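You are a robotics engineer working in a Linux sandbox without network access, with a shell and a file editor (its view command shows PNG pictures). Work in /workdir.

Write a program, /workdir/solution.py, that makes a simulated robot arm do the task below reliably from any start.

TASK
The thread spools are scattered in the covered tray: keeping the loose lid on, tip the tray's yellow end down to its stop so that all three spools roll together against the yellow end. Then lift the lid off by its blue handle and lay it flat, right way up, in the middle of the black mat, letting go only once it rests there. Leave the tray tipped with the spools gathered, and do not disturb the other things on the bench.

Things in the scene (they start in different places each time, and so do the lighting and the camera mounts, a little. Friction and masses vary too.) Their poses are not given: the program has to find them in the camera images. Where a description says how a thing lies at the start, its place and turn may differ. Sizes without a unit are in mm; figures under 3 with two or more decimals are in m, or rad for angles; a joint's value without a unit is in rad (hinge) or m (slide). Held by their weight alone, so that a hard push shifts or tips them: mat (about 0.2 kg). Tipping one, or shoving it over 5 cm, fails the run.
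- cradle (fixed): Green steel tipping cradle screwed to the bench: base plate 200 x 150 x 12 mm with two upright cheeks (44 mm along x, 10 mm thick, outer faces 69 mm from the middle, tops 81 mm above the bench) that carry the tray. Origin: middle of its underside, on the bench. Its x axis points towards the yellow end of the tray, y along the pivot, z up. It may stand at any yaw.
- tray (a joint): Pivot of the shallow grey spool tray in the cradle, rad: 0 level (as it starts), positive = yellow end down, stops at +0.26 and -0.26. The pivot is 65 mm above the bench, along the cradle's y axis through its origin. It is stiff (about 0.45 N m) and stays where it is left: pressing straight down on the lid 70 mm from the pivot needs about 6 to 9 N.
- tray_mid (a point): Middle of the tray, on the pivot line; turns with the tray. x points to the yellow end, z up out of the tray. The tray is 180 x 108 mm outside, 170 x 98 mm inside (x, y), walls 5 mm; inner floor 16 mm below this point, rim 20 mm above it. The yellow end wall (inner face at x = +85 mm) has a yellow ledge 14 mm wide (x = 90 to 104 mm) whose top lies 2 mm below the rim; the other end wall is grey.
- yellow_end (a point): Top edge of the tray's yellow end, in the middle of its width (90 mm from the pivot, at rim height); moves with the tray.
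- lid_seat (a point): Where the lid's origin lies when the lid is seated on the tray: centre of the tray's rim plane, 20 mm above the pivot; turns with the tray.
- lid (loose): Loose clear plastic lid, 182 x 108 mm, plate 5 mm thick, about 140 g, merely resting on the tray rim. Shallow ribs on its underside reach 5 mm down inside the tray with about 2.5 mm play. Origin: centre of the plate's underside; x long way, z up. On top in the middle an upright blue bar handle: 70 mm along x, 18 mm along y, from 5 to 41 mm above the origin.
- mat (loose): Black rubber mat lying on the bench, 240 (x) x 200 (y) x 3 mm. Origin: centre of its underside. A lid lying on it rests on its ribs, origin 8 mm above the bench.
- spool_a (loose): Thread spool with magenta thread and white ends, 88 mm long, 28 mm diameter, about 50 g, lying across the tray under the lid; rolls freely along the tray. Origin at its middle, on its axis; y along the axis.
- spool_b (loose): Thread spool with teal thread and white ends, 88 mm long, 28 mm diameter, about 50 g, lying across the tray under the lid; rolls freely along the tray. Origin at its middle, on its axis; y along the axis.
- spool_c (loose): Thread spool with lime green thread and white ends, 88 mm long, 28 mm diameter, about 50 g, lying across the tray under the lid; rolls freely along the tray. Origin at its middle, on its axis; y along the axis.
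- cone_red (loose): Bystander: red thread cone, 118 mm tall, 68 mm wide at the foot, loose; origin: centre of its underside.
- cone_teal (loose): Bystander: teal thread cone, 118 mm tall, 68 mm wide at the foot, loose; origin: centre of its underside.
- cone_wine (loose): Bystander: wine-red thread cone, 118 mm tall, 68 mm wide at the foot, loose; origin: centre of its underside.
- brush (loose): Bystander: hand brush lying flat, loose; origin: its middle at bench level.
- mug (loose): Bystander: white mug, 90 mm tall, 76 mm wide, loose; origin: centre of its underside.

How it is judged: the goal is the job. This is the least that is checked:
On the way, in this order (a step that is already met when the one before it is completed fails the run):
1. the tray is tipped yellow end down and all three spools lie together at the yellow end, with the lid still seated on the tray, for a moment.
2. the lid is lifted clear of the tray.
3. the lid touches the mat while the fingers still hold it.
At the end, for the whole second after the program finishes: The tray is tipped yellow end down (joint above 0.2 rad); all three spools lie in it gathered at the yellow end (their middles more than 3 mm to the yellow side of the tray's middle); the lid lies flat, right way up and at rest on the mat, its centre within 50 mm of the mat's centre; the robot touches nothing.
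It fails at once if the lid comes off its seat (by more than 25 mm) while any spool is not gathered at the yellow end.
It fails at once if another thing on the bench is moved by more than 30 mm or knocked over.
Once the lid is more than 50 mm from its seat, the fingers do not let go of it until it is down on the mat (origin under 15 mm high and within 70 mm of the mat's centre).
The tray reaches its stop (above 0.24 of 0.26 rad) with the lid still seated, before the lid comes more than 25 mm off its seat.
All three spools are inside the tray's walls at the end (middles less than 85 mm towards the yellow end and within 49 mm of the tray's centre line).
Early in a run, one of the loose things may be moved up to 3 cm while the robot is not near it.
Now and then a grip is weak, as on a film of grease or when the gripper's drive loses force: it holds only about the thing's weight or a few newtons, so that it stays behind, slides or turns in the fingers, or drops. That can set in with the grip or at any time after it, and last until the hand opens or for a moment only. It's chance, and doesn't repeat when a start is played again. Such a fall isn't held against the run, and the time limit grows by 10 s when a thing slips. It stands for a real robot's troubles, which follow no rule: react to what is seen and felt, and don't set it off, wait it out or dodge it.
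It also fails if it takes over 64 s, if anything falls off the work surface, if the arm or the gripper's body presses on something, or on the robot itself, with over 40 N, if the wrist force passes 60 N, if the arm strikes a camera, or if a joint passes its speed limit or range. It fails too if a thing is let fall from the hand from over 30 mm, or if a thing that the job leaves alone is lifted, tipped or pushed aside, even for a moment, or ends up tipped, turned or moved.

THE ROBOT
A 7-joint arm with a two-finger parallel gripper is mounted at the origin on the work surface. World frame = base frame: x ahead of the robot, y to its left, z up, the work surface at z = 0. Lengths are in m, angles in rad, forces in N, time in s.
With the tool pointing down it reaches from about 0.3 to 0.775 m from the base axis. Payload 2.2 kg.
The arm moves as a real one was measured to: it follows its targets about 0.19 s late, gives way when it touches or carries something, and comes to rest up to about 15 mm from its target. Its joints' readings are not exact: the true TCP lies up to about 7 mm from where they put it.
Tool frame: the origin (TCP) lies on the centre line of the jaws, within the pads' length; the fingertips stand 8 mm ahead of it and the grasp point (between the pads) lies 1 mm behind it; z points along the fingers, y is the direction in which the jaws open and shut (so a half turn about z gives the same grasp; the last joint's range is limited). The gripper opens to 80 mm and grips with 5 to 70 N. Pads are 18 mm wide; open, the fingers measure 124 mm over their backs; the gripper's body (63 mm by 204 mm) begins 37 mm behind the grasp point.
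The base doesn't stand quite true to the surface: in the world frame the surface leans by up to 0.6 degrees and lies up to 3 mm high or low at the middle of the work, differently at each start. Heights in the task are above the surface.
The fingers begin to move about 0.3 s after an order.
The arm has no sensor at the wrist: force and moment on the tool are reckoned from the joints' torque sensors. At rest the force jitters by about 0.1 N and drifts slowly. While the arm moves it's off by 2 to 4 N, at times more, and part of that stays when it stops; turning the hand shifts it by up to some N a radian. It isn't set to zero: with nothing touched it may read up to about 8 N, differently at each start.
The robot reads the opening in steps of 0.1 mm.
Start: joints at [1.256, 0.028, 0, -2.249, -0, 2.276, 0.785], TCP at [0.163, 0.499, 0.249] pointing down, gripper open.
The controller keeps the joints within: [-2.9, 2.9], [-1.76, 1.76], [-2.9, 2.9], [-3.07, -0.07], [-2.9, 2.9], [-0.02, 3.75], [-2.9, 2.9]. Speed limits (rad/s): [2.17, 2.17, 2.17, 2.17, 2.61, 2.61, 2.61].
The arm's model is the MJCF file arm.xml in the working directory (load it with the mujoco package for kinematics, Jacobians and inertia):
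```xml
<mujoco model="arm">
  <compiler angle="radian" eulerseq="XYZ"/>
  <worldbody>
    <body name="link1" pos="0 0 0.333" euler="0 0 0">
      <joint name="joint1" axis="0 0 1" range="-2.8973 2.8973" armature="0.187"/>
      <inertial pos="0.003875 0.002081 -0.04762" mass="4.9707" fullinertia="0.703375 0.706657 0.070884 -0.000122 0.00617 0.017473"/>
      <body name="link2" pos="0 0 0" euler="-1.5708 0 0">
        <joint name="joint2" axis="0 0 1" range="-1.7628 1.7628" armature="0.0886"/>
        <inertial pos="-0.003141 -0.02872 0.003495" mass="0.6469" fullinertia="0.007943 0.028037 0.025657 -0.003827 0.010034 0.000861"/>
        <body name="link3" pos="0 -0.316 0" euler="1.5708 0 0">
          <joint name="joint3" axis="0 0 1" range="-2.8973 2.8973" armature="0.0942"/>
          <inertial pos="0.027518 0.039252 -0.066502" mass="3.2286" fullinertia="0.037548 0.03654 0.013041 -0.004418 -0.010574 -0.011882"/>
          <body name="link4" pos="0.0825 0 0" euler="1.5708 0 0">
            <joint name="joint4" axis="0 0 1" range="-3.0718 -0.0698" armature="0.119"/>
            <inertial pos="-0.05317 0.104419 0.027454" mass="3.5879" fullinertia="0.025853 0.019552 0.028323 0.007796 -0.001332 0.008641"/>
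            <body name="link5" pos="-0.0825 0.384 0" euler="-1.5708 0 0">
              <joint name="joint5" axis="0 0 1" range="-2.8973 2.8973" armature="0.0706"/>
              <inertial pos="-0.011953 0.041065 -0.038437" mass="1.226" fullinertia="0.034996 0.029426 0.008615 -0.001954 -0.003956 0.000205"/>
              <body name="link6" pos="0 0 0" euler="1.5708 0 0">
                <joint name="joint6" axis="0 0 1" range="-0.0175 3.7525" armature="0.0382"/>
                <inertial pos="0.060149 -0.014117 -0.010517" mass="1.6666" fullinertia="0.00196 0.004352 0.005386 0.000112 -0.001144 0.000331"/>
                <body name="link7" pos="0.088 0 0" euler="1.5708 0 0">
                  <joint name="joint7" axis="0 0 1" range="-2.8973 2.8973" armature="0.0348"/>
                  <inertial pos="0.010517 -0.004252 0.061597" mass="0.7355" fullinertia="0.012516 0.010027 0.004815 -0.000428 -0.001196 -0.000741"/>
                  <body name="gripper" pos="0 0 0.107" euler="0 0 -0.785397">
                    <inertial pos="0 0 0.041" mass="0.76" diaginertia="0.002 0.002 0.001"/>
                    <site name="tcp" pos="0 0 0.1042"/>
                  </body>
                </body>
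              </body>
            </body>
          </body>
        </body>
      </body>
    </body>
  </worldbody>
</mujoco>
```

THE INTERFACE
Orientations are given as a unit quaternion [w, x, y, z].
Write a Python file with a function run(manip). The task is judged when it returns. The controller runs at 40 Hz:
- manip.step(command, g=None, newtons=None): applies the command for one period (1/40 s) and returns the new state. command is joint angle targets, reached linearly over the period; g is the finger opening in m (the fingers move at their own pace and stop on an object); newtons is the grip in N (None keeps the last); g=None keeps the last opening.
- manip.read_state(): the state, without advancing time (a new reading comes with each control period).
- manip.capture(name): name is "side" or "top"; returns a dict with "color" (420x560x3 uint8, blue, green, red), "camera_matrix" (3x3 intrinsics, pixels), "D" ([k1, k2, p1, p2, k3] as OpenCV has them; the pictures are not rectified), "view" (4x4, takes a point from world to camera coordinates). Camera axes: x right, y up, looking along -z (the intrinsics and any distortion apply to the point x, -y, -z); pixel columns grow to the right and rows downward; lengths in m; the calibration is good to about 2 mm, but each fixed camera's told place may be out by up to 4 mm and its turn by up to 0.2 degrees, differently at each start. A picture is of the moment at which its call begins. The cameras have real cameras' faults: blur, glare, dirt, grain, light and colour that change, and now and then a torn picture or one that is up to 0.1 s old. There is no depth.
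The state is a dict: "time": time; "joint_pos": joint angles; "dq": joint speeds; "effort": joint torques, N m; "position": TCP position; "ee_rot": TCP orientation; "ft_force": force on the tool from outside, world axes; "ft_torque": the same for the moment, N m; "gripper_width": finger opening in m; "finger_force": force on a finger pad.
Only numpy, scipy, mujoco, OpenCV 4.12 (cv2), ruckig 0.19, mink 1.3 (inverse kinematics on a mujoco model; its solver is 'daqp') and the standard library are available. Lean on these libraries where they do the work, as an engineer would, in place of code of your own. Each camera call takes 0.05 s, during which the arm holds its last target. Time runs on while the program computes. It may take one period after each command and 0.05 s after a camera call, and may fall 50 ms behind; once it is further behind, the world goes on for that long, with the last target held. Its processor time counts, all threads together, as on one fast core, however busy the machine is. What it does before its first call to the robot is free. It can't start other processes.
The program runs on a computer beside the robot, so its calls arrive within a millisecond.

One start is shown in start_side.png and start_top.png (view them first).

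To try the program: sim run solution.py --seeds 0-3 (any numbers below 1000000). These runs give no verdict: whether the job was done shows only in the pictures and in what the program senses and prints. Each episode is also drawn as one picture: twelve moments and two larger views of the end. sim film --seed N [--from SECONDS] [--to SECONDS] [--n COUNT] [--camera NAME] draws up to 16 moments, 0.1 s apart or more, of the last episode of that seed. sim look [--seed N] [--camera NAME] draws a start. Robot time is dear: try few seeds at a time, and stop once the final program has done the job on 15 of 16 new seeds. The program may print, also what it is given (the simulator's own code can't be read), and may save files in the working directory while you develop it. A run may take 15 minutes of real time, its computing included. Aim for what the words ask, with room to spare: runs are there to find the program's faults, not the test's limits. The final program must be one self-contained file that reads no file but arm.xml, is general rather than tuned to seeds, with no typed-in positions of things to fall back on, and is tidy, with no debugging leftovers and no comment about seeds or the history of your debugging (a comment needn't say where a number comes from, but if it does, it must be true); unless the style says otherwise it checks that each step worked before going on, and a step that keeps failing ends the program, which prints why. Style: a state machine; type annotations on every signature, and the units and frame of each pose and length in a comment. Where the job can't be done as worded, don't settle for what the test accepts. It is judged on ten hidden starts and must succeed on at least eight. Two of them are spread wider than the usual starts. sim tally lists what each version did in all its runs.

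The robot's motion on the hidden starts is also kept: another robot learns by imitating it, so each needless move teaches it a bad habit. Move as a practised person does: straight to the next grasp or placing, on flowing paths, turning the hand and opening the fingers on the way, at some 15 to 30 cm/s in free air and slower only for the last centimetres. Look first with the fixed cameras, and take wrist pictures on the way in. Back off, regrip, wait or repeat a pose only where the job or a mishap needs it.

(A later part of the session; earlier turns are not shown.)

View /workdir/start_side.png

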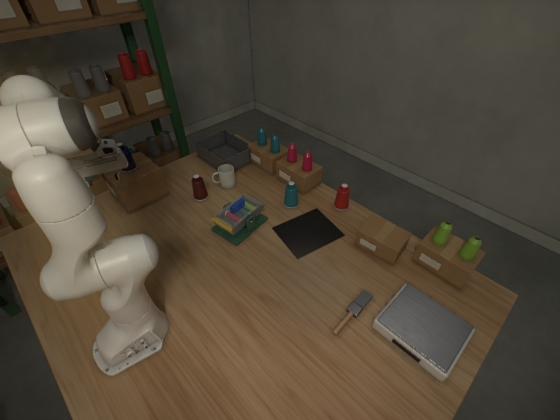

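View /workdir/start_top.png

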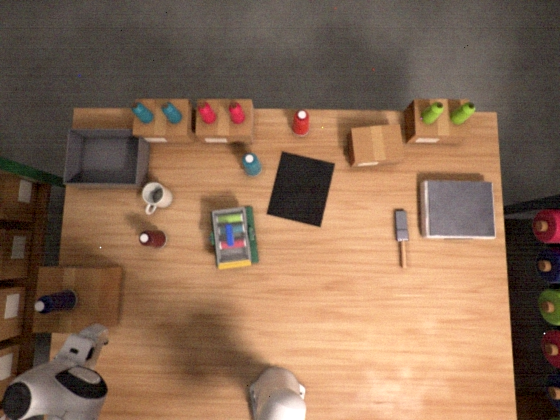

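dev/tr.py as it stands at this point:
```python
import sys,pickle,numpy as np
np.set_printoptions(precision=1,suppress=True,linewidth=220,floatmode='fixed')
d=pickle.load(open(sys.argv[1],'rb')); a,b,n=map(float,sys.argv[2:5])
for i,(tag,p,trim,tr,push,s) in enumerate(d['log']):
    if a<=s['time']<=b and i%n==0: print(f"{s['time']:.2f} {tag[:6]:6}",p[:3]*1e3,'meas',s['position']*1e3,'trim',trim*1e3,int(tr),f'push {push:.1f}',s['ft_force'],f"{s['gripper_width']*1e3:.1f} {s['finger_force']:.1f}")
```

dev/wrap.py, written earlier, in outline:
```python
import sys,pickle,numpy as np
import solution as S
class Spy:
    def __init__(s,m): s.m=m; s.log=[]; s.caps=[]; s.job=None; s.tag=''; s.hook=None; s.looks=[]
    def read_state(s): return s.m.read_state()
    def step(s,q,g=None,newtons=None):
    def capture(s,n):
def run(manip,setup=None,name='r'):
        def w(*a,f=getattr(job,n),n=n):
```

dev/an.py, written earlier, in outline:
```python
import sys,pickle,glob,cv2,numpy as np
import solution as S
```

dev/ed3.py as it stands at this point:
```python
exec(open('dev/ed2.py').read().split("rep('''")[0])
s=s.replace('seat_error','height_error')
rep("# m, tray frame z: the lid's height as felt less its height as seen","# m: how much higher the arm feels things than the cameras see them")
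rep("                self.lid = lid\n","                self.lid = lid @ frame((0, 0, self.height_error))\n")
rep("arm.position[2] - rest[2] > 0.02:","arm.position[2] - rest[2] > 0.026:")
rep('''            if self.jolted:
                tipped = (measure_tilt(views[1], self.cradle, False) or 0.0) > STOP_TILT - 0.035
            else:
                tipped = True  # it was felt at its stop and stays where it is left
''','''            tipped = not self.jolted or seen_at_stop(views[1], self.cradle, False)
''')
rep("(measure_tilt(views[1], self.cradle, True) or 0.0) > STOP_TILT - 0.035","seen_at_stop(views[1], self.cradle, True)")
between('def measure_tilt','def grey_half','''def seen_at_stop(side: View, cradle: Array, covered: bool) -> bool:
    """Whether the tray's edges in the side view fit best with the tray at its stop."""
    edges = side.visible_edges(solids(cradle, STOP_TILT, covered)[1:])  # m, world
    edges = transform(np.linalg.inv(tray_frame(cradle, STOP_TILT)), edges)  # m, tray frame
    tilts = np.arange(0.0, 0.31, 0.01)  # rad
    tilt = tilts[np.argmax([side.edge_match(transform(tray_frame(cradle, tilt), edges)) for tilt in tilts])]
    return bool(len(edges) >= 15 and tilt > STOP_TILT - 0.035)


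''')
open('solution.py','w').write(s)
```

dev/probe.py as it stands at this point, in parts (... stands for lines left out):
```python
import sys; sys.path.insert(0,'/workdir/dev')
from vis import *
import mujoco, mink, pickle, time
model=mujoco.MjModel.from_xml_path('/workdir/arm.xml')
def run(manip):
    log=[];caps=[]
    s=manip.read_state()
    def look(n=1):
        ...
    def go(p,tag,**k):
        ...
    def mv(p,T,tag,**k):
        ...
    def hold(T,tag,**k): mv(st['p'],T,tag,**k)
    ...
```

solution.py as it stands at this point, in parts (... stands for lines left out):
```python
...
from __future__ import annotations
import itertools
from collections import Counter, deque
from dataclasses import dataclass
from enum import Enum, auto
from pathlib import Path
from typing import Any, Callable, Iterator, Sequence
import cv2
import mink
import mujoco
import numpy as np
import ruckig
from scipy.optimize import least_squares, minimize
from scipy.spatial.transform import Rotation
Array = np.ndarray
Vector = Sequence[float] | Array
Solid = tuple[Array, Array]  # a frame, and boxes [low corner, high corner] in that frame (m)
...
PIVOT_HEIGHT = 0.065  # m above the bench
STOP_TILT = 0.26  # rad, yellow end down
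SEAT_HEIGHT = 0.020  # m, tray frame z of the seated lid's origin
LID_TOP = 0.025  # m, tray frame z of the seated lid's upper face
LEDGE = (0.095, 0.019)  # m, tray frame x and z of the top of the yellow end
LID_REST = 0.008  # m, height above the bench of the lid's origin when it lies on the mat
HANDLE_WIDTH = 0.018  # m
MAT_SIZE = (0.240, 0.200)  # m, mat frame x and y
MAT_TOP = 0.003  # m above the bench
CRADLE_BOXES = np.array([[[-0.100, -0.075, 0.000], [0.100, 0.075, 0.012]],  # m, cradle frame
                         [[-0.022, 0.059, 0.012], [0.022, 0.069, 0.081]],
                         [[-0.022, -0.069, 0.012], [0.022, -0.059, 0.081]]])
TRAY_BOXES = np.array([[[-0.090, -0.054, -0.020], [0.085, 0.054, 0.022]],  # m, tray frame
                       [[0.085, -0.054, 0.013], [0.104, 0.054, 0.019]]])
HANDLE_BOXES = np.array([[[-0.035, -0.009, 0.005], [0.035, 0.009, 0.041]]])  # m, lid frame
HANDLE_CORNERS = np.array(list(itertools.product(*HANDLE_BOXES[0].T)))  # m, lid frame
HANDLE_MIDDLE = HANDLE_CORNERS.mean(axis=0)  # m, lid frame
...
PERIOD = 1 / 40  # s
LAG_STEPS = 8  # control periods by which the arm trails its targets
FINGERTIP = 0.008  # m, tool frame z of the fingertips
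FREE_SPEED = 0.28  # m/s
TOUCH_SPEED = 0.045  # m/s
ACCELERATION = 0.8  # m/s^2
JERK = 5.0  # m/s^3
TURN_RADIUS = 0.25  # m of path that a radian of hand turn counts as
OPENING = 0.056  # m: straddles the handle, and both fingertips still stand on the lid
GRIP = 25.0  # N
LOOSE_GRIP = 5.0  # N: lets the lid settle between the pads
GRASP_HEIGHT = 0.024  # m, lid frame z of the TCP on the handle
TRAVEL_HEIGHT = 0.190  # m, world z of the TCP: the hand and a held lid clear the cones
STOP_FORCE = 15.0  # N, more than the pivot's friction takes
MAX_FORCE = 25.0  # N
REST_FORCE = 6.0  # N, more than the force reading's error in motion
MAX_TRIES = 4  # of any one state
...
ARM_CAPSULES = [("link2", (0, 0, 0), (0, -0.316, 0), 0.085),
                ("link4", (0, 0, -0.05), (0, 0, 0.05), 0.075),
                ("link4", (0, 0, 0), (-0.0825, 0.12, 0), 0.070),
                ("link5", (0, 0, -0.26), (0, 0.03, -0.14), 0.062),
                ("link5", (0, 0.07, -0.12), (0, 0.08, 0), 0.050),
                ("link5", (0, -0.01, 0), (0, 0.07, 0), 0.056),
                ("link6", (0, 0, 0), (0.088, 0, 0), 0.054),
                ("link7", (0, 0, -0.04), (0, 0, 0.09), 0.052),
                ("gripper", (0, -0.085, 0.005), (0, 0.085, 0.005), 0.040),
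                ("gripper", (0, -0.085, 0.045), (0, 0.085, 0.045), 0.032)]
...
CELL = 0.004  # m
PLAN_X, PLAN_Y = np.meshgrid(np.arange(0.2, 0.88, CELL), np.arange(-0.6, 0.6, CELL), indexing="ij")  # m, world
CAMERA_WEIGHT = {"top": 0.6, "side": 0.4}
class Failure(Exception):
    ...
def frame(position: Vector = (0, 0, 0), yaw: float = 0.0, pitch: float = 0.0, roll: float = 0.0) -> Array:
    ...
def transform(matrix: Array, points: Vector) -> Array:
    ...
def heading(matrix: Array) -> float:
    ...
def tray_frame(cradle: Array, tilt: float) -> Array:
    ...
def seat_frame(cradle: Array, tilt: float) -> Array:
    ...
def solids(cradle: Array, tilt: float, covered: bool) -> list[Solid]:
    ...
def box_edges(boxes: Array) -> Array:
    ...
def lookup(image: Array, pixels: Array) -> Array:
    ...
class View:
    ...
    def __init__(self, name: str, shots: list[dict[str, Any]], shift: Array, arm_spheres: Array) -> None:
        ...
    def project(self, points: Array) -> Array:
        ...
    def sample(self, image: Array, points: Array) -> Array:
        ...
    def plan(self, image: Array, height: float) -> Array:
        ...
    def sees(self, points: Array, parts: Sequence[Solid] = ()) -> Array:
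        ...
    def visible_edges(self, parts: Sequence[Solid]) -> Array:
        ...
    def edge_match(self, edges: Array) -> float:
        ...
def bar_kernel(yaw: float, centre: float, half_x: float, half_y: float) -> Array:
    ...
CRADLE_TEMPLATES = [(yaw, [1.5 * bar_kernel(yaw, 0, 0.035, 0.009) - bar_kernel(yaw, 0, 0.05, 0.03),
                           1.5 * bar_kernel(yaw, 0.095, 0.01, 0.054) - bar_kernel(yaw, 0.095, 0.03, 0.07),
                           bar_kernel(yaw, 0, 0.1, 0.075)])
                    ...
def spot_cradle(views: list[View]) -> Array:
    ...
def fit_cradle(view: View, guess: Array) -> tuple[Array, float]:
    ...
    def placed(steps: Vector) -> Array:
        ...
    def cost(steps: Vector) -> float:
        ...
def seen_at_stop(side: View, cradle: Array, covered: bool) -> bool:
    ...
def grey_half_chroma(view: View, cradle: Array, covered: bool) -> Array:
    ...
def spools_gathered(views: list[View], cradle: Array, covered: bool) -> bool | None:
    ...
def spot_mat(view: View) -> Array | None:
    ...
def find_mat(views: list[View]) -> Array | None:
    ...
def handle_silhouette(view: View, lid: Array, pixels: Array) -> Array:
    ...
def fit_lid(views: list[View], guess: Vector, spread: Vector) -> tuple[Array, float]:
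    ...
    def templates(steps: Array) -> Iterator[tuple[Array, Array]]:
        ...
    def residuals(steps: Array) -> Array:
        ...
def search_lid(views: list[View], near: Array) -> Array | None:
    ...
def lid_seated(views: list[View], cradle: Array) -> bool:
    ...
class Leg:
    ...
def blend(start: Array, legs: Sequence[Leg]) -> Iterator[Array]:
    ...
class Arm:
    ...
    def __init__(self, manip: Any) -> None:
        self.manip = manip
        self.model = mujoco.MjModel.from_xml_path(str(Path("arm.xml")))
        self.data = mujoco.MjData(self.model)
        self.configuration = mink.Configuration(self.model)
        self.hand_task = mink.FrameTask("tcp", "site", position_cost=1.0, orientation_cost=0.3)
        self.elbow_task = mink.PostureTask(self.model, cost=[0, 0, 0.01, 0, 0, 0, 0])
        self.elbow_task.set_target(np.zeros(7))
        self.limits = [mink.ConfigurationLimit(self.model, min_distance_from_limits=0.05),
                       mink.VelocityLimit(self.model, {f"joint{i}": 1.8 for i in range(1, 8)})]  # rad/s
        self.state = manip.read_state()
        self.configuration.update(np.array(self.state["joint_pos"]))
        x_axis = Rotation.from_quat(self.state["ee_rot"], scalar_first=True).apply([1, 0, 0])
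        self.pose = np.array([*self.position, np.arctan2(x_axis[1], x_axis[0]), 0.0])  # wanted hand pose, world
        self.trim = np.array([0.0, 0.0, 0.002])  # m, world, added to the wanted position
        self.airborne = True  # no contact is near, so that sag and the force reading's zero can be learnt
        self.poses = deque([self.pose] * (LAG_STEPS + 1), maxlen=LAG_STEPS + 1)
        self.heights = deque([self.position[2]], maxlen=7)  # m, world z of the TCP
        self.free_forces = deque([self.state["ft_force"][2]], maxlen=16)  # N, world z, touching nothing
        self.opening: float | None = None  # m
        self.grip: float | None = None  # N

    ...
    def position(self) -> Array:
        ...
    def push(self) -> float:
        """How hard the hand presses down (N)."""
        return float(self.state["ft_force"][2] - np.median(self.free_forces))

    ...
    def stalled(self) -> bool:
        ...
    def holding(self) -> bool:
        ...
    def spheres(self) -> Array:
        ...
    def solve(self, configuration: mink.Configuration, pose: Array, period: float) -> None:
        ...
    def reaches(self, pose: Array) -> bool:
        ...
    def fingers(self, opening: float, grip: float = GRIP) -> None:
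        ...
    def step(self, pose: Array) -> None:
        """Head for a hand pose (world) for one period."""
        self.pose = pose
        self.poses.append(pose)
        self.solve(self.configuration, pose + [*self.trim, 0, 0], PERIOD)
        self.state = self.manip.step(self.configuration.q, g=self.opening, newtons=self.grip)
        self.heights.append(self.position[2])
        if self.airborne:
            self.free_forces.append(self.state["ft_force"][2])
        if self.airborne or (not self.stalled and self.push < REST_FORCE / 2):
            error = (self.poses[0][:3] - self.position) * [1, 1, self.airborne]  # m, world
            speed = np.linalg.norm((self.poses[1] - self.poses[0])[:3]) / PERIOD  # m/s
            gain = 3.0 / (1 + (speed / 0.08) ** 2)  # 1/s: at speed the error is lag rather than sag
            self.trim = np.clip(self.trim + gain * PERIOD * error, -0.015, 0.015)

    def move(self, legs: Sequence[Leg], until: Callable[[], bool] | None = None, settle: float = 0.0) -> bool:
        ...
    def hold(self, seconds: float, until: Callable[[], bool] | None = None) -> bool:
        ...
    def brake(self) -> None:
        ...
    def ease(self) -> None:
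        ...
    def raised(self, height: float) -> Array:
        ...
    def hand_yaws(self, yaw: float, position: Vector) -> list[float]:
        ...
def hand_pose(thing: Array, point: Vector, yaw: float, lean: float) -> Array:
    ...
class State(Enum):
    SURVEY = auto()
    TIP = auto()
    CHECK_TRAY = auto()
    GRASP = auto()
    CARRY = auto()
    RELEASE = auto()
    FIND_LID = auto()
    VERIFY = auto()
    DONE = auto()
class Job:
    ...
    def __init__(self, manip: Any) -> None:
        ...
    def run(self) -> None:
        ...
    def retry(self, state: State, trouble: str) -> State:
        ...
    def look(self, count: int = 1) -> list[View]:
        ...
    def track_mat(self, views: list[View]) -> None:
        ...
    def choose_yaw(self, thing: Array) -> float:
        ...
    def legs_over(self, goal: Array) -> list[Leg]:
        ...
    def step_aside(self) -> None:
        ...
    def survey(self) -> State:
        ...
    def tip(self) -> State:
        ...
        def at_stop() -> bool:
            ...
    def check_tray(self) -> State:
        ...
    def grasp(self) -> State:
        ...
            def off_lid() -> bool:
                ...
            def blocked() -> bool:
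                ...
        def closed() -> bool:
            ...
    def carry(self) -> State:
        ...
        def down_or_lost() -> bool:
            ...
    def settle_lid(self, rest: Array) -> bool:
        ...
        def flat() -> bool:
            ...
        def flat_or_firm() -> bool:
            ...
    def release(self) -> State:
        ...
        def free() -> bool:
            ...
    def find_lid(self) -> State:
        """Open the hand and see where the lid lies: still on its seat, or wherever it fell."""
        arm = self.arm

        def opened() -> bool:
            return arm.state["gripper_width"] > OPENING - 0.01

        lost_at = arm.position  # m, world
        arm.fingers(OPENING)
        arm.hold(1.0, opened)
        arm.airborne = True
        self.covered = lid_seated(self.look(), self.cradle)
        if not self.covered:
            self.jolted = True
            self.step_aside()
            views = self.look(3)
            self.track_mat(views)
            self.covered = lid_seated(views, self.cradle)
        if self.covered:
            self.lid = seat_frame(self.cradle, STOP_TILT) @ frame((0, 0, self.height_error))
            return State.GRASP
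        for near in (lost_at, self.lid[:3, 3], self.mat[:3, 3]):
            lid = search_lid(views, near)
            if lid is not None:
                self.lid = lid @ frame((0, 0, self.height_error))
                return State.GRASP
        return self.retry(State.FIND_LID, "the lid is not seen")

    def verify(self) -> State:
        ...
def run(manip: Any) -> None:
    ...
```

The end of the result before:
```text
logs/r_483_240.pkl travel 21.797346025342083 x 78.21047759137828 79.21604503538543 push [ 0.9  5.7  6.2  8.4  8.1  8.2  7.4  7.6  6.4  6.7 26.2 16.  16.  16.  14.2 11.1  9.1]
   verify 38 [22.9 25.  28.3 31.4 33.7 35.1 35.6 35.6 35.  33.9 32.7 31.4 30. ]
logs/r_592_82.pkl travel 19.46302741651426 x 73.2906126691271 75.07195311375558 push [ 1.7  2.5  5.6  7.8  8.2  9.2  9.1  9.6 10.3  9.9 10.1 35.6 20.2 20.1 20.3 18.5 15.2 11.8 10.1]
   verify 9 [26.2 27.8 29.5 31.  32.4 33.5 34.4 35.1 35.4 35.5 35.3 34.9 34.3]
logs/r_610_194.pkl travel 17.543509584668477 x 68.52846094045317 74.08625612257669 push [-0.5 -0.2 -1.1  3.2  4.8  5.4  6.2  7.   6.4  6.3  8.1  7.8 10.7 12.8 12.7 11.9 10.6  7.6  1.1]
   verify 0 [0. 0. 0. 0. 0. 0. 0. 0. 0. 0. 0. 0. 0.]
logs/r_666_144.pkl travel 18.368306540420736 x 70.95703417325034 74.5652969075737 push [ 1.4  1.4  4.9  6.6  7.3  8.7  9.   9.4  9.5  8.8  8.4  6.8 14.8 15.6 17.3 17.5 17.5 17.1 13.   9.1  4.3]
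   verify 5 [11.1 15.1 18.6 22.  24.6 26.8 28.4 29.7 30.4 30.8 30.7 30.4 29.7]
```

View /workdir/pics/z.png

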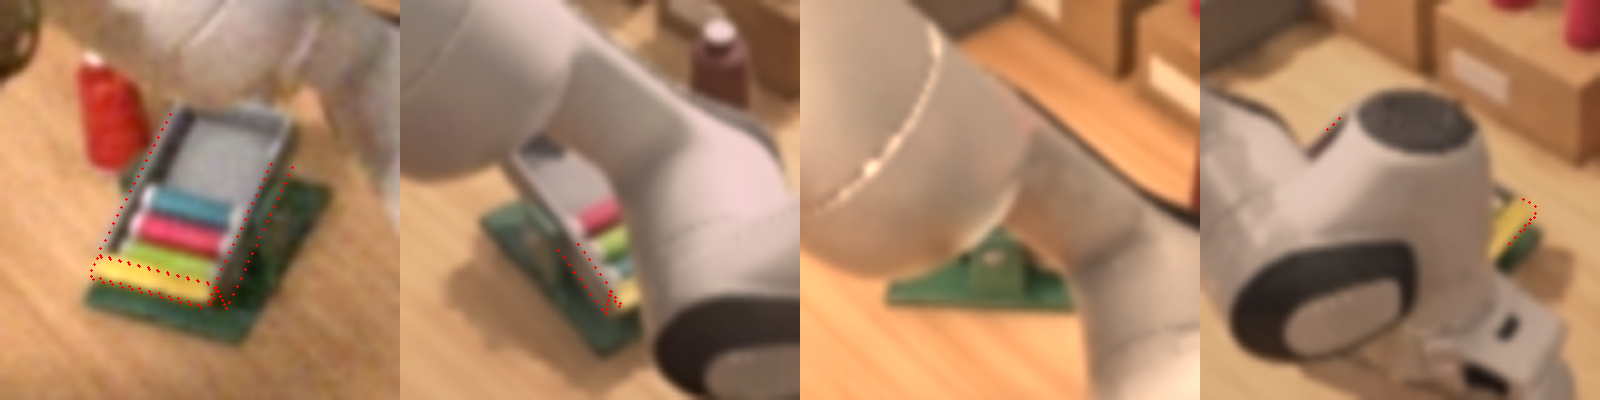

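```bash
cd /workdir; python dev/tr.py logs/r_610_194.pkl 3.9 5.3 1 | cut -c1-150
```

```text
3.90 tip    [660.5 143.1  97.5] meas [655.1 140.7 105.8] trim [4.4 4.7 3.3] 0 push -0.2 [-2.2  0.3 -0.3] 56.0 0.1
3.92 tip    [660.5 143.1  96.4] meas [655.6 140.8 105.8] trim [4.7 4.8 3.3] 0 push -0.7 [-2.1  0.9 -0.6] 56.0 0.0
3.95 tip    [660.5 143.1  95.3] meas [655.9 141.0 105.6] trim [4.9 5.0 3.3] 0 push -1.0 [-2.3  0.9 -0.6] 56.0 0.3
3.98 tip    [660.5 143.1  94.1] meas [656.2 141.1 105.3] trim [4.9 5.0 3.3] 0 push -1.1 [-3.3  1.0  2.2] 56.0 2.2
4.00 tip    [660.5 143.1  93.0] meas [656.6 141.3 105.2] trim [4.9 5.0 3.3] 0 push 1.7 [-3.9  0.6  3.4] 56.0 2.6
4.03 tip    [660.5 143.1  91.9] meas [657.0 141.4 105.2] trim [4.9 5.0 3.3] 0 push 3.0 [-5.5  0.2  3.6] 56.0 2.2
4.05 tip    [660.5 143.1  90.8] meas [657.1 141.5 105.2] trim [4.9 5.0 3.3] 0 push 3.2 [-6.4 -0.3  5.0] 56.0 3.0
4.08 tip    [660.5 143.1  89.6] meas [657.1 141.5 105.1] trim [4.9 5.0 3.3] 0 push 4.6 [-5.8 -0.4  5.2] 56.0 3.0
4.10 tip    [660.5 143.1  88.5] meas [657.0 141.4 105.0] trim [4.9 5.0 3.3] 0 push 4.8 [-5.2 -0.7  5.2] 56.0 3.1
4.12 tip    [660.5 143.1  87.4] meas [657.0 141.4 104.9] trim [4.9 5.0 3.3] 0 push 4.8 [-5.0 -0.9  5.4] 56.0 3.2
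4.15 tip    [660.5 143.1  86.3] meas [657.0 141.4 104.7] trim [4.9 5.0 3.3] 0 push 4.9 [-4.8 -1.4  5.8] 56.0 3.2
4.17 tip    [660.5 143.1  85.1] meas [657.0 141.4 104.6] trim [4.9 5.0 3.3] 0 push 5.3 [-4.7 -1.8  5.8] 56.0 3.3
4.20 tip    [660.5 143.1  84.0] meas [657.1 141.4 104.4] trim [4.9 5.0 3.3] 0 push 5.4 [-4.1 -2.3  6.2] 56.0 3.4
4.22 tip    [660.5 143.1  82.9] meas [657.1 141.4 104.1] trim [4.9 5.0 3.3] 0 push 5.8 [-3.9 -2.9  6.6] 56.0 3.5
4.25 tip    [660.5 143.1  81.8] meas [657.2 141.3 103.7] trim [4.9 5.0 3.3] 0 push 6.2 [-4.0 -2.6  6.7] 56.0 3.5
4.28 tip    [660.5 143.1  80.6] meas [657.3 141.2 103.2] trim [4.9 5.0 3.3] 0 push 6.2 [-4.5 -2.4  7.0] 56.0 3.5
4.30 tip    [660.5 143.1  79.5] meas [657.4 141.1 102.7] trim [4.9 5.0 3.3] 0 push 6.5 [-4.1 -3.0  7.3] 56.0 3.6
4.33 tip    [660.5 143.1  78.4] meas [657.5 141.0 102.0] trim [4.9 5.0 3.3] 0 push 6.9 [-4.1 -3.2  7.5] 56.0 3.6
4.35 tip    [660.5 143.1  77.3] meas [657.7 140.9 101.2] trim [4.9 5.0 3.3] 0 push 7.0 [-3.8 -2.8  7.6] 56.0 3.6
4.38 tip    [660.5 143.1  76.1] meas [657.8 140.7 100.4] trim [4.9 5.0 3.3] 0 push 7.2 [-3.5 -2.9  7.0] 56.0 3.7
4.40 tip    [660.5 143.1  75.0] meas [658.0 140.5  99.5] trim [4.9 5.0 3.3] 0 push 6.6 [-3.3 -3.0  6.8] 56.0 3.7
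4.42 tip    [660.5 143.1  73.9] meas [658.1 140.4  98.5] trim [4.9 5.0 3.3] 0 push 6.4 [-3.5 -3.9  7.6] 56.0 3.7
4.45 tip    [660.5 143.1  72.8] meas [658.3 140.2  97.4] trim [4.9 5.0 3.3] 0 push 7.1 [-3.0 -4.2  7.0] 56.0 3.7
4.47 tip    [660.5 143.1  71.6] meas [658.5 140.0  96.3] trim [4.9 5.0 3.3] 0 push 6.5 [-3.5 -5.2  6.7] 56.0 3.8
4.50 tip    [660.5 143.1  70.5] meas [658.6 139.9  95.2] trim [4.9 5.0 3.3] 0 push 6.3 [-2.3 -5.1  6.7] 56.0 3.8
4.53 tip    [660.5 143.1  69.4] meas [658.8 139.7  94.1] trim [4.9 5.0 3.3] 0 push 6.3 [-3.0 -5.2  7.8] 56.0 3.9
4.55 tip    [660.5 143.1  68.3] meas [658.9 139.6  92.9] trim [4.9 5.0 3.3] 0 push 7.3 [-2.9 -4.4  8.5] 56.0 3.9
4.58 tip    [660.5 143.1  67.1] meas [659.1 139.4  91.8] trim [4.9 5.0 3.3] 0 push 8.1 [-2.7 -5.3  8.8] 56.0 3.9
4.60 tip    [660.5 143.1  66.0] meas [659.2 139.3  90.6] trim [4.9 5.0 3.3] 0 push 8.4 [-3.7 -5.6  9.2] 56.0 3.9
4.62 tip    [660.5 143.1  64.9] meas [659.4 139.2  89.5] trim [4.9 5.0 3.3] 0 push 8.7 [-3.6 -4.9  8.2] 56.0 3.8
4.65 tip    [660.5 143.1  63.8] meas [659.5 139.1  88.3] trim [4.9 5.0 3.3] 0 push 7.8 [-3.4 -5.0  8.3] 56.0 3.7
4.67 tip    [660.5 143.1  62.6] meas [659.7 139.0  87.3] trim [4.9 5.0 3.3] 0 push 7.9 [-9.8 -8.2 29.5] 55.9 16.2
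4.70 tip    [660.5 143.1  62.7] meas [660.0 138.8  87.3] trim [4.9 5.0 3.3] 0 push 29.1 [-7.2 -5.5 11.1] 55.9 4.5
4.72 tip    [660.5 143.1  62.7] meas [660.0 138.7  87.3] trim [4.9 5.0 3.3] 0 push 10.7 [-6.2 -4.8 12.7] 55.9 6.0
4.75 tip    [660.5 143.1  63.0] meas [660.0 138.8  87.3] trim [4.9 5.0 3.3] 0 push 12.3 [-6.2 -5.7 13.1] 55.9 6.1
4.78 tip    [660.5 143.1  63.5] meas [660.0 138.8  87.3] trim [4.9 5.0 3.3] 0 push 12.7 [-6.4 -5.7 13.3] 55.9 6.2
4.80 tip    [660.5 143.1  64.3] meas [660.0 138.8  87.3] trim [4.9 5.0 3.3] 0 push 12.8 [-6.2 -5.9 13.1] 55.9 6.2
4.83 tip    [660.5 143.1  65.4] meas [660.0 138.8  87.3] trim [4.9 5.0 3.3] 0 push 12.7 [-6.3 -5.7 13.1] 55.9 6.2
4.85 tip    [660.5 143.1  67.0] meas [660.0 138.8  87.3] trim [4.9 5.0 3.3] 0 push 12.7 [-6.4 -5.8 13.1] 55.9 6.1
4.88 tip    [660.5 143.1  68.8] meas [660.0 138.8  87.3] trim [4.9 5.0 3.3] 0 push 12.7 [-6.5 -5.7 13.0] 55.9 6.1
4.90 tip    [660.5 143.1  70.9] meas [660.0 138.8  87.3] trim [4.9 5.0 3.3] 0 push 12.5 [-6.7 -5.7 12.7] 55.9 5.9
4.92 tip    [660.5 143.1  73.1] meas [660.0 138.8  87.3] trim [4.9 5.0 3.3] 0 push 12.2 [-6.9 -5.9 12.3] 55.9 5.8
4.95 tip    [660.5 143.1  75.4] meas [660.1 138.8  87.4] trim [4.9 5.0 3.3] 0 push 11.9 [-7.1 -5.9 12.0] 55.9 5.6
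4.97 tip    [660.5 143.1  77.7] meas [660.1 138.8  87.4] trim [4.9 5.0 3.3] 0 push 11.6 [-7.5 -6.1 11.6] 55.9 5.4
5.00 tip    [660.5 143.1  79.8] meas [660.1 138.8  87.4] trim [4.9 5.0 3.3] 0 push 11.2 [-7.7 -6.0 11.0] 55.9 5.1
5.03 tip    [660.5 143.1  81.8] meas [660.2 138.8  87.5] trim [4.9 5.0 3.3] 0 push 10.6 [-7.9 -6.0 10.5] 55.9 4.8
5.05 tip    [660.5 143.1  83.6] meas [660.2 138.8  87.5] trim [4.9 5.0 3.3] 0 push 10.1 [-7.7 -5.7  9.5] 55.9 4.3
5.08 tip    [660.5 143.1  85.0] meas [660.3 138.8  87.6] trim [4.9 5.0 3.3] 0 push 9.1 [-7.0 -5.3  8.0] 55.9 3.7
5.10 tip    [660.5 143.1  86.0] meas [660.3 138.8  87.6] trim [4.9 5.0 3.3] 0 push 7.6 [-5.5 -4.4  5.8] 55.9 2.7
5.12 tip    [660.5 143.1  86.7] meas [660.4 138.9  87.7] trim [4.9 5.0 3.3] 0 push 5.4 [-4.1 -3.6  3.5] 55.9 1.7
5.15 tip    [660.5 143.1  87.0] meas [660.5 138.9  87.8] trim [4.9 5.0 3.3] 0 push 3.0 [-3.3 -2.4  1.6] 56.0 0.9
5.17 tip    [660.5 143.1  87.2] meas [660.6 139.0  87.9] trim [4.9 5.0 3.3] 0 push 1.1 [-2.5 -2.1  0.6] 56.0 0.4
5.20 tip    [660.5 143.1  87.3] meas [660.7 139.1  88.0] trim [4.9 5.0 3.3] 0 push 0.2 [-2.6 -1.8  0.4] 56.0 0.2
5.22 tip    [660.5 143.1  87.3] meas [660.7 139.4  88.1] trim [4.9 5.0 3.3] 0 push -0.1 [-2.8 -1.7  0.1] 56.0 0.1
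```

```bash
cd /workdir; cat > dev/ed4.py <<'E'
exec(open('dev/ed2.py').read().split("rep('''")[0])
rep('''"""How hard the hand presses down (N)."""
        return float(self.state["ft_force"][2] - np.median(self.free_forces))''','''"""How hard the hand keeps pressing down (N); the spike of a knock does not count."""
        return float(min(self.forces) - np.median(self.free_forces))''')
rep('''        self.free_forces = deque([self.state["ft_force"][2]], maxlen=16)  # N, world z, touching nothing''','''        self.forces = deque([self.state["ft_force"][2]], maxlen=3)  # N, world z, on the tool
        self.free_forces = deque(self.forces, maxlen=16)  # N, world z, while touching nothing''')
rep('''        if self.airborne:
            self.free_forces.append(self.state["ft_force"][2])''','''        self.forces.append(self.state["ft_force"][2])
        if self.airborne:
            self.free_forces.append(self.forces[-1])''')
rep("self.jolted = True","self.jolted |= np.linalg.norm(lost_at[:2] - self.cradle[:2, 3]) < 0.2")
open('solution.py','w').write(s)
E
python dev/ed4.py
mk(){ cat > dev/f_$1.py <<E
import sys; sys.path.insert(0,'/workdir/dev')
import wrap, numpy as np
def setup(spy):
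    st={}
    def hook(s,g,n):
        if s.tag=='carry' and 't' not in st: st['t']=len(s.log)
        if 't' in st and $2<=(len(s.log)-st['t'])/40<$2+$3: g=0.023
        return g,n
    spy.hook=hook
def run(m): wrap.run(m,setup,'$1')
E
}
mk stay 0.0 0.6; mk back 0.55 0.3; mk edge 1.05 0.3; mk mid 1.5 0.3; mk late 2.1 0.3
for t in stay:10 back:11 edge:12 mid:13 late:14; do sim run dev/f_${t%:*}.py --seeds ${t#*:}; done
```

```text
seed 10: ran (17.92 s, 0.42 s of it while the program computed)
  peaks (forces smoothed over 0.04 s; joint_speed as a share of its limit): {'wrist_N': 24.48, 'joint_speed': 0.43}
  printed:
    survey 0.0-0.7; tip 0.7-5.5; check_tray 5.5-5.6; grasp 5.6-7.5; 8.7 s: the lid slipped out of the fingers; going to FIND_LID
    carry 7.5-8.7; find_lid 8.7-9.6; grasp 9.6-11.8; carry 11.8-14.9; release 14.9-16.5; verify 16.5-16.6; DONE
    cradle [0.655 0.125] -2.21 seat_err 0.0053 felt True
seed 10 drawn, picture: /workdir/pics/film_25_10.png
1 run
seed 11: ran (20.26 s, 1.93 s of it while the program computed)
  peaks (forces smoothed over 0.04 s; joint_speed as a share of its limit): {'wrist_N': 23.8, 'joint_speed': 0.52}
  printed:
    survey 0.0-0.6; tip 0.6-5.2; check_tray 5.2-5.3; grasp 5.3-7.2; 8.7 s: the lid slipped out of the fingers; going to FIND_LID
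    carry 7.2-8.7; step_aside 9.6-11.3; 11.3 s: the lid is not seen; going to FIND_LID
    find_lid 8.7-12.0; step_aside 12.1-13.6; 13.6 s: the lid is not seen; going to FIND_LID
    find_lid 12.0-14.3; step_aside 14.4-15.9; 15.9 s: the lid is not seen; going to FIND_LID
    find_lid 14.3-16.6; step_aside 16.7-18.2; 18.2 s: the lid is not seen; going to FIND_LID
    find_lid 16.6-19.0; GAVE UP FIND_LID was tried 4 times; last trouble: the lid is not seen
    cradle [0.574 0.033] -2.96 seat_err -0.0012 felt True
seed 11 drawn, picture: /workdir/pics/film_26_11.png
1 run
seed 12: ran (29.03 s, 0.68 s of it while the program computed)
  peaks (forces smoothed over 0.04 s; joint_speed as a share of its limit): {'wrist_N': 35.44, 'joint_speed': 0.59}
  printed:
    survey 0.0-0.8; tip 0.8-5.1; check_tray 5.1-5.2; grasp 5.2-7.0; 9.1 s: the lid slipped out of the fingers; going to FIND_LID
    carry 7.0-9.1; step_aside 10.0-11.8; find_lid 9.1-12.3; grasp 12.3-15.4; carry 15.4-18.5; release 18.5-20.1; step_aside 20.2-22.5; 22.5 s: the tray or the spools have moved back; going to TIP
    verify 20.1-22.8; tip 22.8-27.6; verify 27.6-27.7; DONE
    cradle [0.485 0.128] -2.02 seat_err 0.0014 felt False
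seed 12 drawn, picture: /workdir/pics/film_27_12.png
1 run
seed 13: ran (21.34 s, 0.64 s of it while the program computed)
  peaks (forces smoothed over 0.04 s; joint_speed as a share of its limit): {'wrist_N': 24.62, 'joint_speed': 0.42}
  printed:
    survey 0.0-0.7; tip 0.7-5.0; check_tray 5.0-5.0; grasp 5.0-6.9; 9.4 s: the lid slipped out of the fingers; going to FIND_LID
    carry 6.9-9.4; step_aside 10.3-12.1; find_lid 9.4-12.6; grasp 12.6-15.3; carry 15.3-18.4; release 18.4-19.9; verify 19.9-20.0; DONE
    cradle [0.571 0.116] 2.8 seat_err 0.0041 felt True
seed 13 drawn, picture: /workdir/pics/film_28_13.png
1 run
seed 14: ran (22.24 s, 0.72 s of it while the program computed)
  peaks (forces smoothed over 0.04 s; joint_speed as a share of its limit): {'wrist_N': 22.9, 'joint_speed': 0.48}
  printed:
    survey 0.0-0.7; tip 0.7-5.3; check_tray 5.3-5.4; grasp 5.4-7.2; 10.3 s: the lid slipped out of the fingers; going to FIND_LID
    carry 7.2-10.3; step_aside 11.2-13.7; find_lid 10.3-14.3; grasp 14.3-17.5; carry 17.5-19.2; release 19.2-20.8; verify 20.8-20.9; DONE
    cradle [0.58  0.016] 2.27 seat_err 0.0022 felt True
seed 14 drawn, picture: /workdir/pics/film_29_14.png
1 run
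```

```bash
cd /workdir; cat > dev/fl.py <<'E'
from an import *
np.set_printoptions(precision=3)
rows=[]
for f in sys.argv[1:]:
    d=pickle.load(open(f,'rb')); C=d['cradle']
    l=[l for l in d['looks'] if l['tag']=='find_lid' and len(l['caps'])==6][0]
    vs=views(l); near=(C[:3,3]+d['mat'][:3,3])/2; L=S.search_lid(vs,near)
    print(f,None if L is None else (L[:3,3],S.heading(L),-L[2,0]))
    r=[]
    for v in vs:
        u=v.project(near+[0,0,.04]).astype(int)
        im=cv2.resize(np.clip(v.colour*200,0,255).astype(np.uint8)[u[1]-55:u[1]+55,u[0]-90:u[0]+90],None,fx=4,fy=4,interpolation=cv2.INTER_CUBIC)
        if L is not None:
          for p in (v.project(S.transform(L,S.box_edges(np.r_[S.HANDLE_BOXES,[[[-.091,-.054,0],[.091,.054,.001]]]]))).reshape(-1,2)[::2]-u+[90,55]+.5)*4-.5: cv2.circle(im,tuple(np.round(p).astype(int)),1,(0,0,255),-1)
        r.append(im)
    rows.append(np.hstack(r))
cv2.imwrite('pics/z.png',np.vstack(rows))
E
python dev/fl.py logs/back* logs/edge* logs/mid* logs/late*; sim film --seed 11 --from 7.6 --to 9.1 --n 16 --camera side
```

View /workdir/pics/z.png

```text
logs/back_574_33.pkl None
logs/edge_485_128.pkl (array([ 0.552, -0.003,  0.02 ]), 0.7006376827663168, np.float64(0.07191408331268694))
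logs/mid_571_116.pkl (array([ 0.52 , -0.133,  0.008]), -0.07242482909875596, np.float64(-5.540996979793489e-08))
logs/late_580_16.pkl (array([ 0.514, -0.297,  0.008]), 0.1549698874699393, np.float64(-9.876935344823547e-09))
picture: /workdir/pics/part_0_11.png
```

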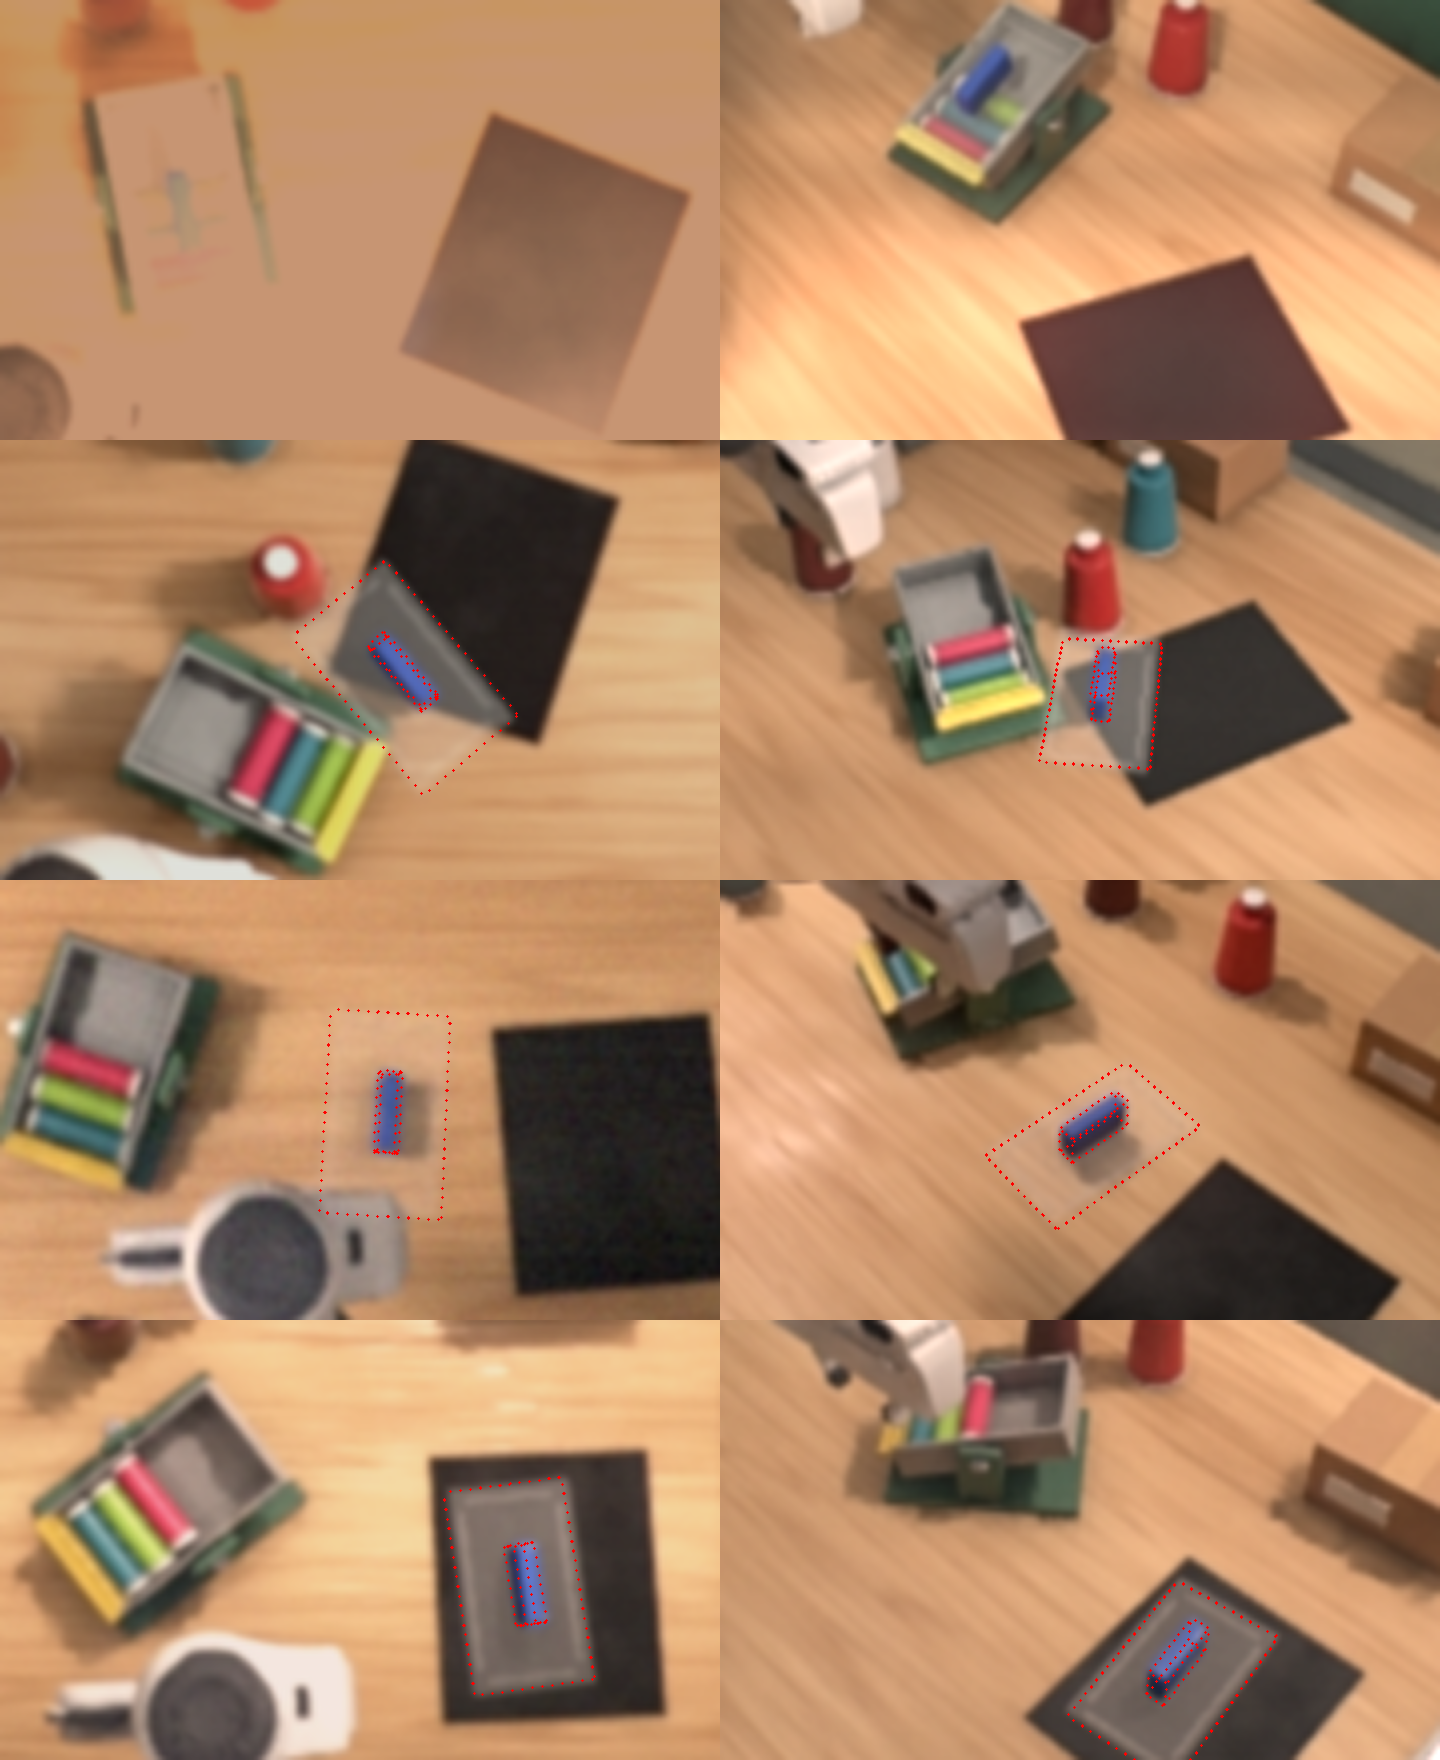

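```bash
cd /workdir; cat > dev/x.py <<'E'
from an import *
d=pickle.load(open('logs/back_574_33.pkl','rb'))
L=d['looks']; print([(l['tag'],round(l['t'],1)) for l in L],d['shifts'])
cv2.imwrite('pics/z.png',np.vstack([np.hstack([L[i]['caps'][k]['color'] for i in(0,1,4)]) for k in(0,1)]))
vs=[S.View(n,L[0]['caps'][i::2],np.zeros(3),L[0]['spheres']) for i,n in enumerate(('top','side'))]
np.set_printoptions(precision=3)
g=S.spot_cradle(vs); print(g,[S.fit_cradle(v,g) for v in vs],[S.spot_mat(v) for v in vs])
E
python dev/x.py; python dev/tr.py logs/edge* 24.5 26.4 3 | cut -c1-130
```

View /workdir/pics/z.png

```text
[('survey', 0.0), ('check_tray', 5.2), ('grasp', 6.8), ('find_lid', 9.5), ('find_lid', 11.3), ('find_lid', 12.0), ('find_lid', 13.6), ('find_lid', 14.3), ('find_lid', 15.9), ('find_lid', 16.6), ('find_lid', 18.2)] {'top': array([0., 0., 0.]), 'side': array([-0., -0.,  0.])}
[0.572 0.032 3.351] [(array([0.575, 0.034, 3.328]), 0.16360545716487904), (array([0.573, 0.03 , 3.33 ]), 0.3024914915086701)] [array([ 0.507, -0.319, -0.405]), array([ 0.51 , -0.322, -0.397])]
24.53 tip    [442.6  39.4 124.6] meas [435.3  44.0 168.2] trim [2.1 0.0 2.4] 1 push -0.0 [2.8 5.4 1.4] 0.4 0.0
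24.61 tip    [442.6  39.3 115.5] meas [437.0  41.6 153.2] trim [ 2.3 -0.0  2.3] 1 push -0.7 [1.8 4.9 1.3] 0.4 0.0
24.68 tip    [442.6  39.3 109.3] meas [437.4  40.6 137.9] trim [ 2.4 -0.0  2.1] 1 push -0.7 [1.1 5.3 2.6] 0.4 0.0
24.76 tip    [442.6  39.3 104.9] meas [437.1  40.5 124.3] trim [ 2.7 -0.1  1.9] 1 push 0.1 [ 2.4  5.9 -1.1] 0.4 0.0
24.83 tip    [442.6  39.3 101.5] meas [436.9  40.6 113.9] trim [ 3.2 -0.2  1.7] 1 push -1.9 [ 0.7  5.5 -0.9] 0.4 0.0
24.91 tip    [442.6  39.3  98.1] meas [437.2  40.7 106.8] trim [ 3.8 -0.3  1.7] 1 push -1.1 [ 2.4  4.2 -1.6] 0.4 0.0
24.98 tip    [442.6  39.3  94.7] meas [438.1  40.8 102.3] trim [ 4.6 -0.6  1.9] 0 push -2.2 [ 1.4  5.8 -2.1] 0.4 0.0
25.06 tip    [442.6  39.3  91.3] meas [439.2  41.0  99.4] trim [ 5.3 -0.8  1.9] 0 push -2.1 [ 1.9  4.7 -1.5] 0.4 0.0
25.13 tip    [442.6  39.3  88.0] meas [440.3  41.1  97.2] trim [ 5.9 -1.1  1.9] 0 push -1.5 [ 0.4  5.2 -0.7] 0.4 0.0
25.21 tip    [442.6  39.3  84.6] meas [441.2  41.2  94.9] trim [ 6.2 -1.4  1.9] 0 push -1.2 [ 0.5  4.6 -1.3] 0.4 0.0
25.28 tip    [442.6  39.3  81.2] meas [441.8  41.2  92.4] trim [ 6.4 -1.7  1.9] 0 push -1.4 [ 0.1  4.5 -1.7] 0.4 0.0
25.36 tip    [442.6  39.3  77.8] meas [442.3  41.2  89.4] trim [ 6.5 -2.1  1.9] 0 push -1.9 [-0.6  4.5 -2.2] 0.4 0.0
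25.43 tip    [442.6  39.3  74.5] meas [442.5  41.0  86.2] trim [ 6.6 -2.4  1.9] 0 push -2.2 [ 0.1  4.3 -2.1] 0.4 0.0
25.51 tip    [442.6  39.3  71.1] meas [442.6  40.6  82.7] trim [ 6.6 -2.6  1.9] 0 push -2.1 [ 1.3  5.3 -1.2] 0.4 0.0
25.58 tip    [442.6  39.3  67.7] meas [442.7  40.3  79.3] trim [ 6.6 -2.8  1.9] 0 push -1.2 [1.0 6.8 0.4] 0.4 0.0
25.66 tip    [442.6  39.3  64.3] meas [442.7  40.0  75.8] trim [ 6.5 -3.0  1.9] 0 push -0.1 [0.6 7.4 0.6] 0.4 0.0
25.73 tip    [442.6  39.3  61.0] meas [442.8  39.7  72.4] trim [ 6.5 -3.1  1.9] 0 push 0.6 [-0.1  6.7  0.6] 0.4 0.0
25.81 tip    [442.6  39.3  57.6] meas [442.8  39.6  69.0] trim [ 6.5 -3.2  1.9] 0 push 0.4 [-0.9  7.4  3.9] 0.4 2.2
25.88 tip    [442.6  39.3  54.2] meas [443.1  39.6  68.8] trim [ 6.4 -3.2  1.9] 0 push 3.9 [-5.3  7.6  8.5] 0.4 3.9
25.96 tip    [442.6  39.3  50.8] meas [443.1  39.6  68.7] trim [ 6.4 -3.2  1.9] 0 push 8.5 [-5.1  7.9 10.6] 0.4 5.3
26.03 tip    [442.6  39.3  47.5] meas [443.1  39.6  68.7] trim [ 6.4 -3.2  1.9] 0 push 10.6 [-6.7  7.8 13.9] 0.4 7.0
26.11 tip    [442.6  39.3  44.1] meas [443.1  39.6  68.6] trim [ 6.4 -3.2  1.9] 0 push 13.9 [-7.8  7.6 16.6] 0.4 8.3
26.18 tip    [442.6  39.3  40.7] meas [443.1  39.6  68.5] trim [ 6.4 -3.2  1.9] 0 push 16.6 [-8.5  7.4 19.5] 0.4 9.7
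26.26 tip    [442.6  39.3  37.3] meas [443.1  39.6  68.4] trim [ 6.4 -3.2  1.9] 0 push 19.5 [-9.5  6.4 22.7] 0.4 11.3
26.33 tip    [442.6  39.3  34.0] meas [443.0  39.6  68.3] trim [ 6.4 -3.2  1.9] 0 push 22.7 [-11.1   6.3  26.5] 0.4 13.2
```

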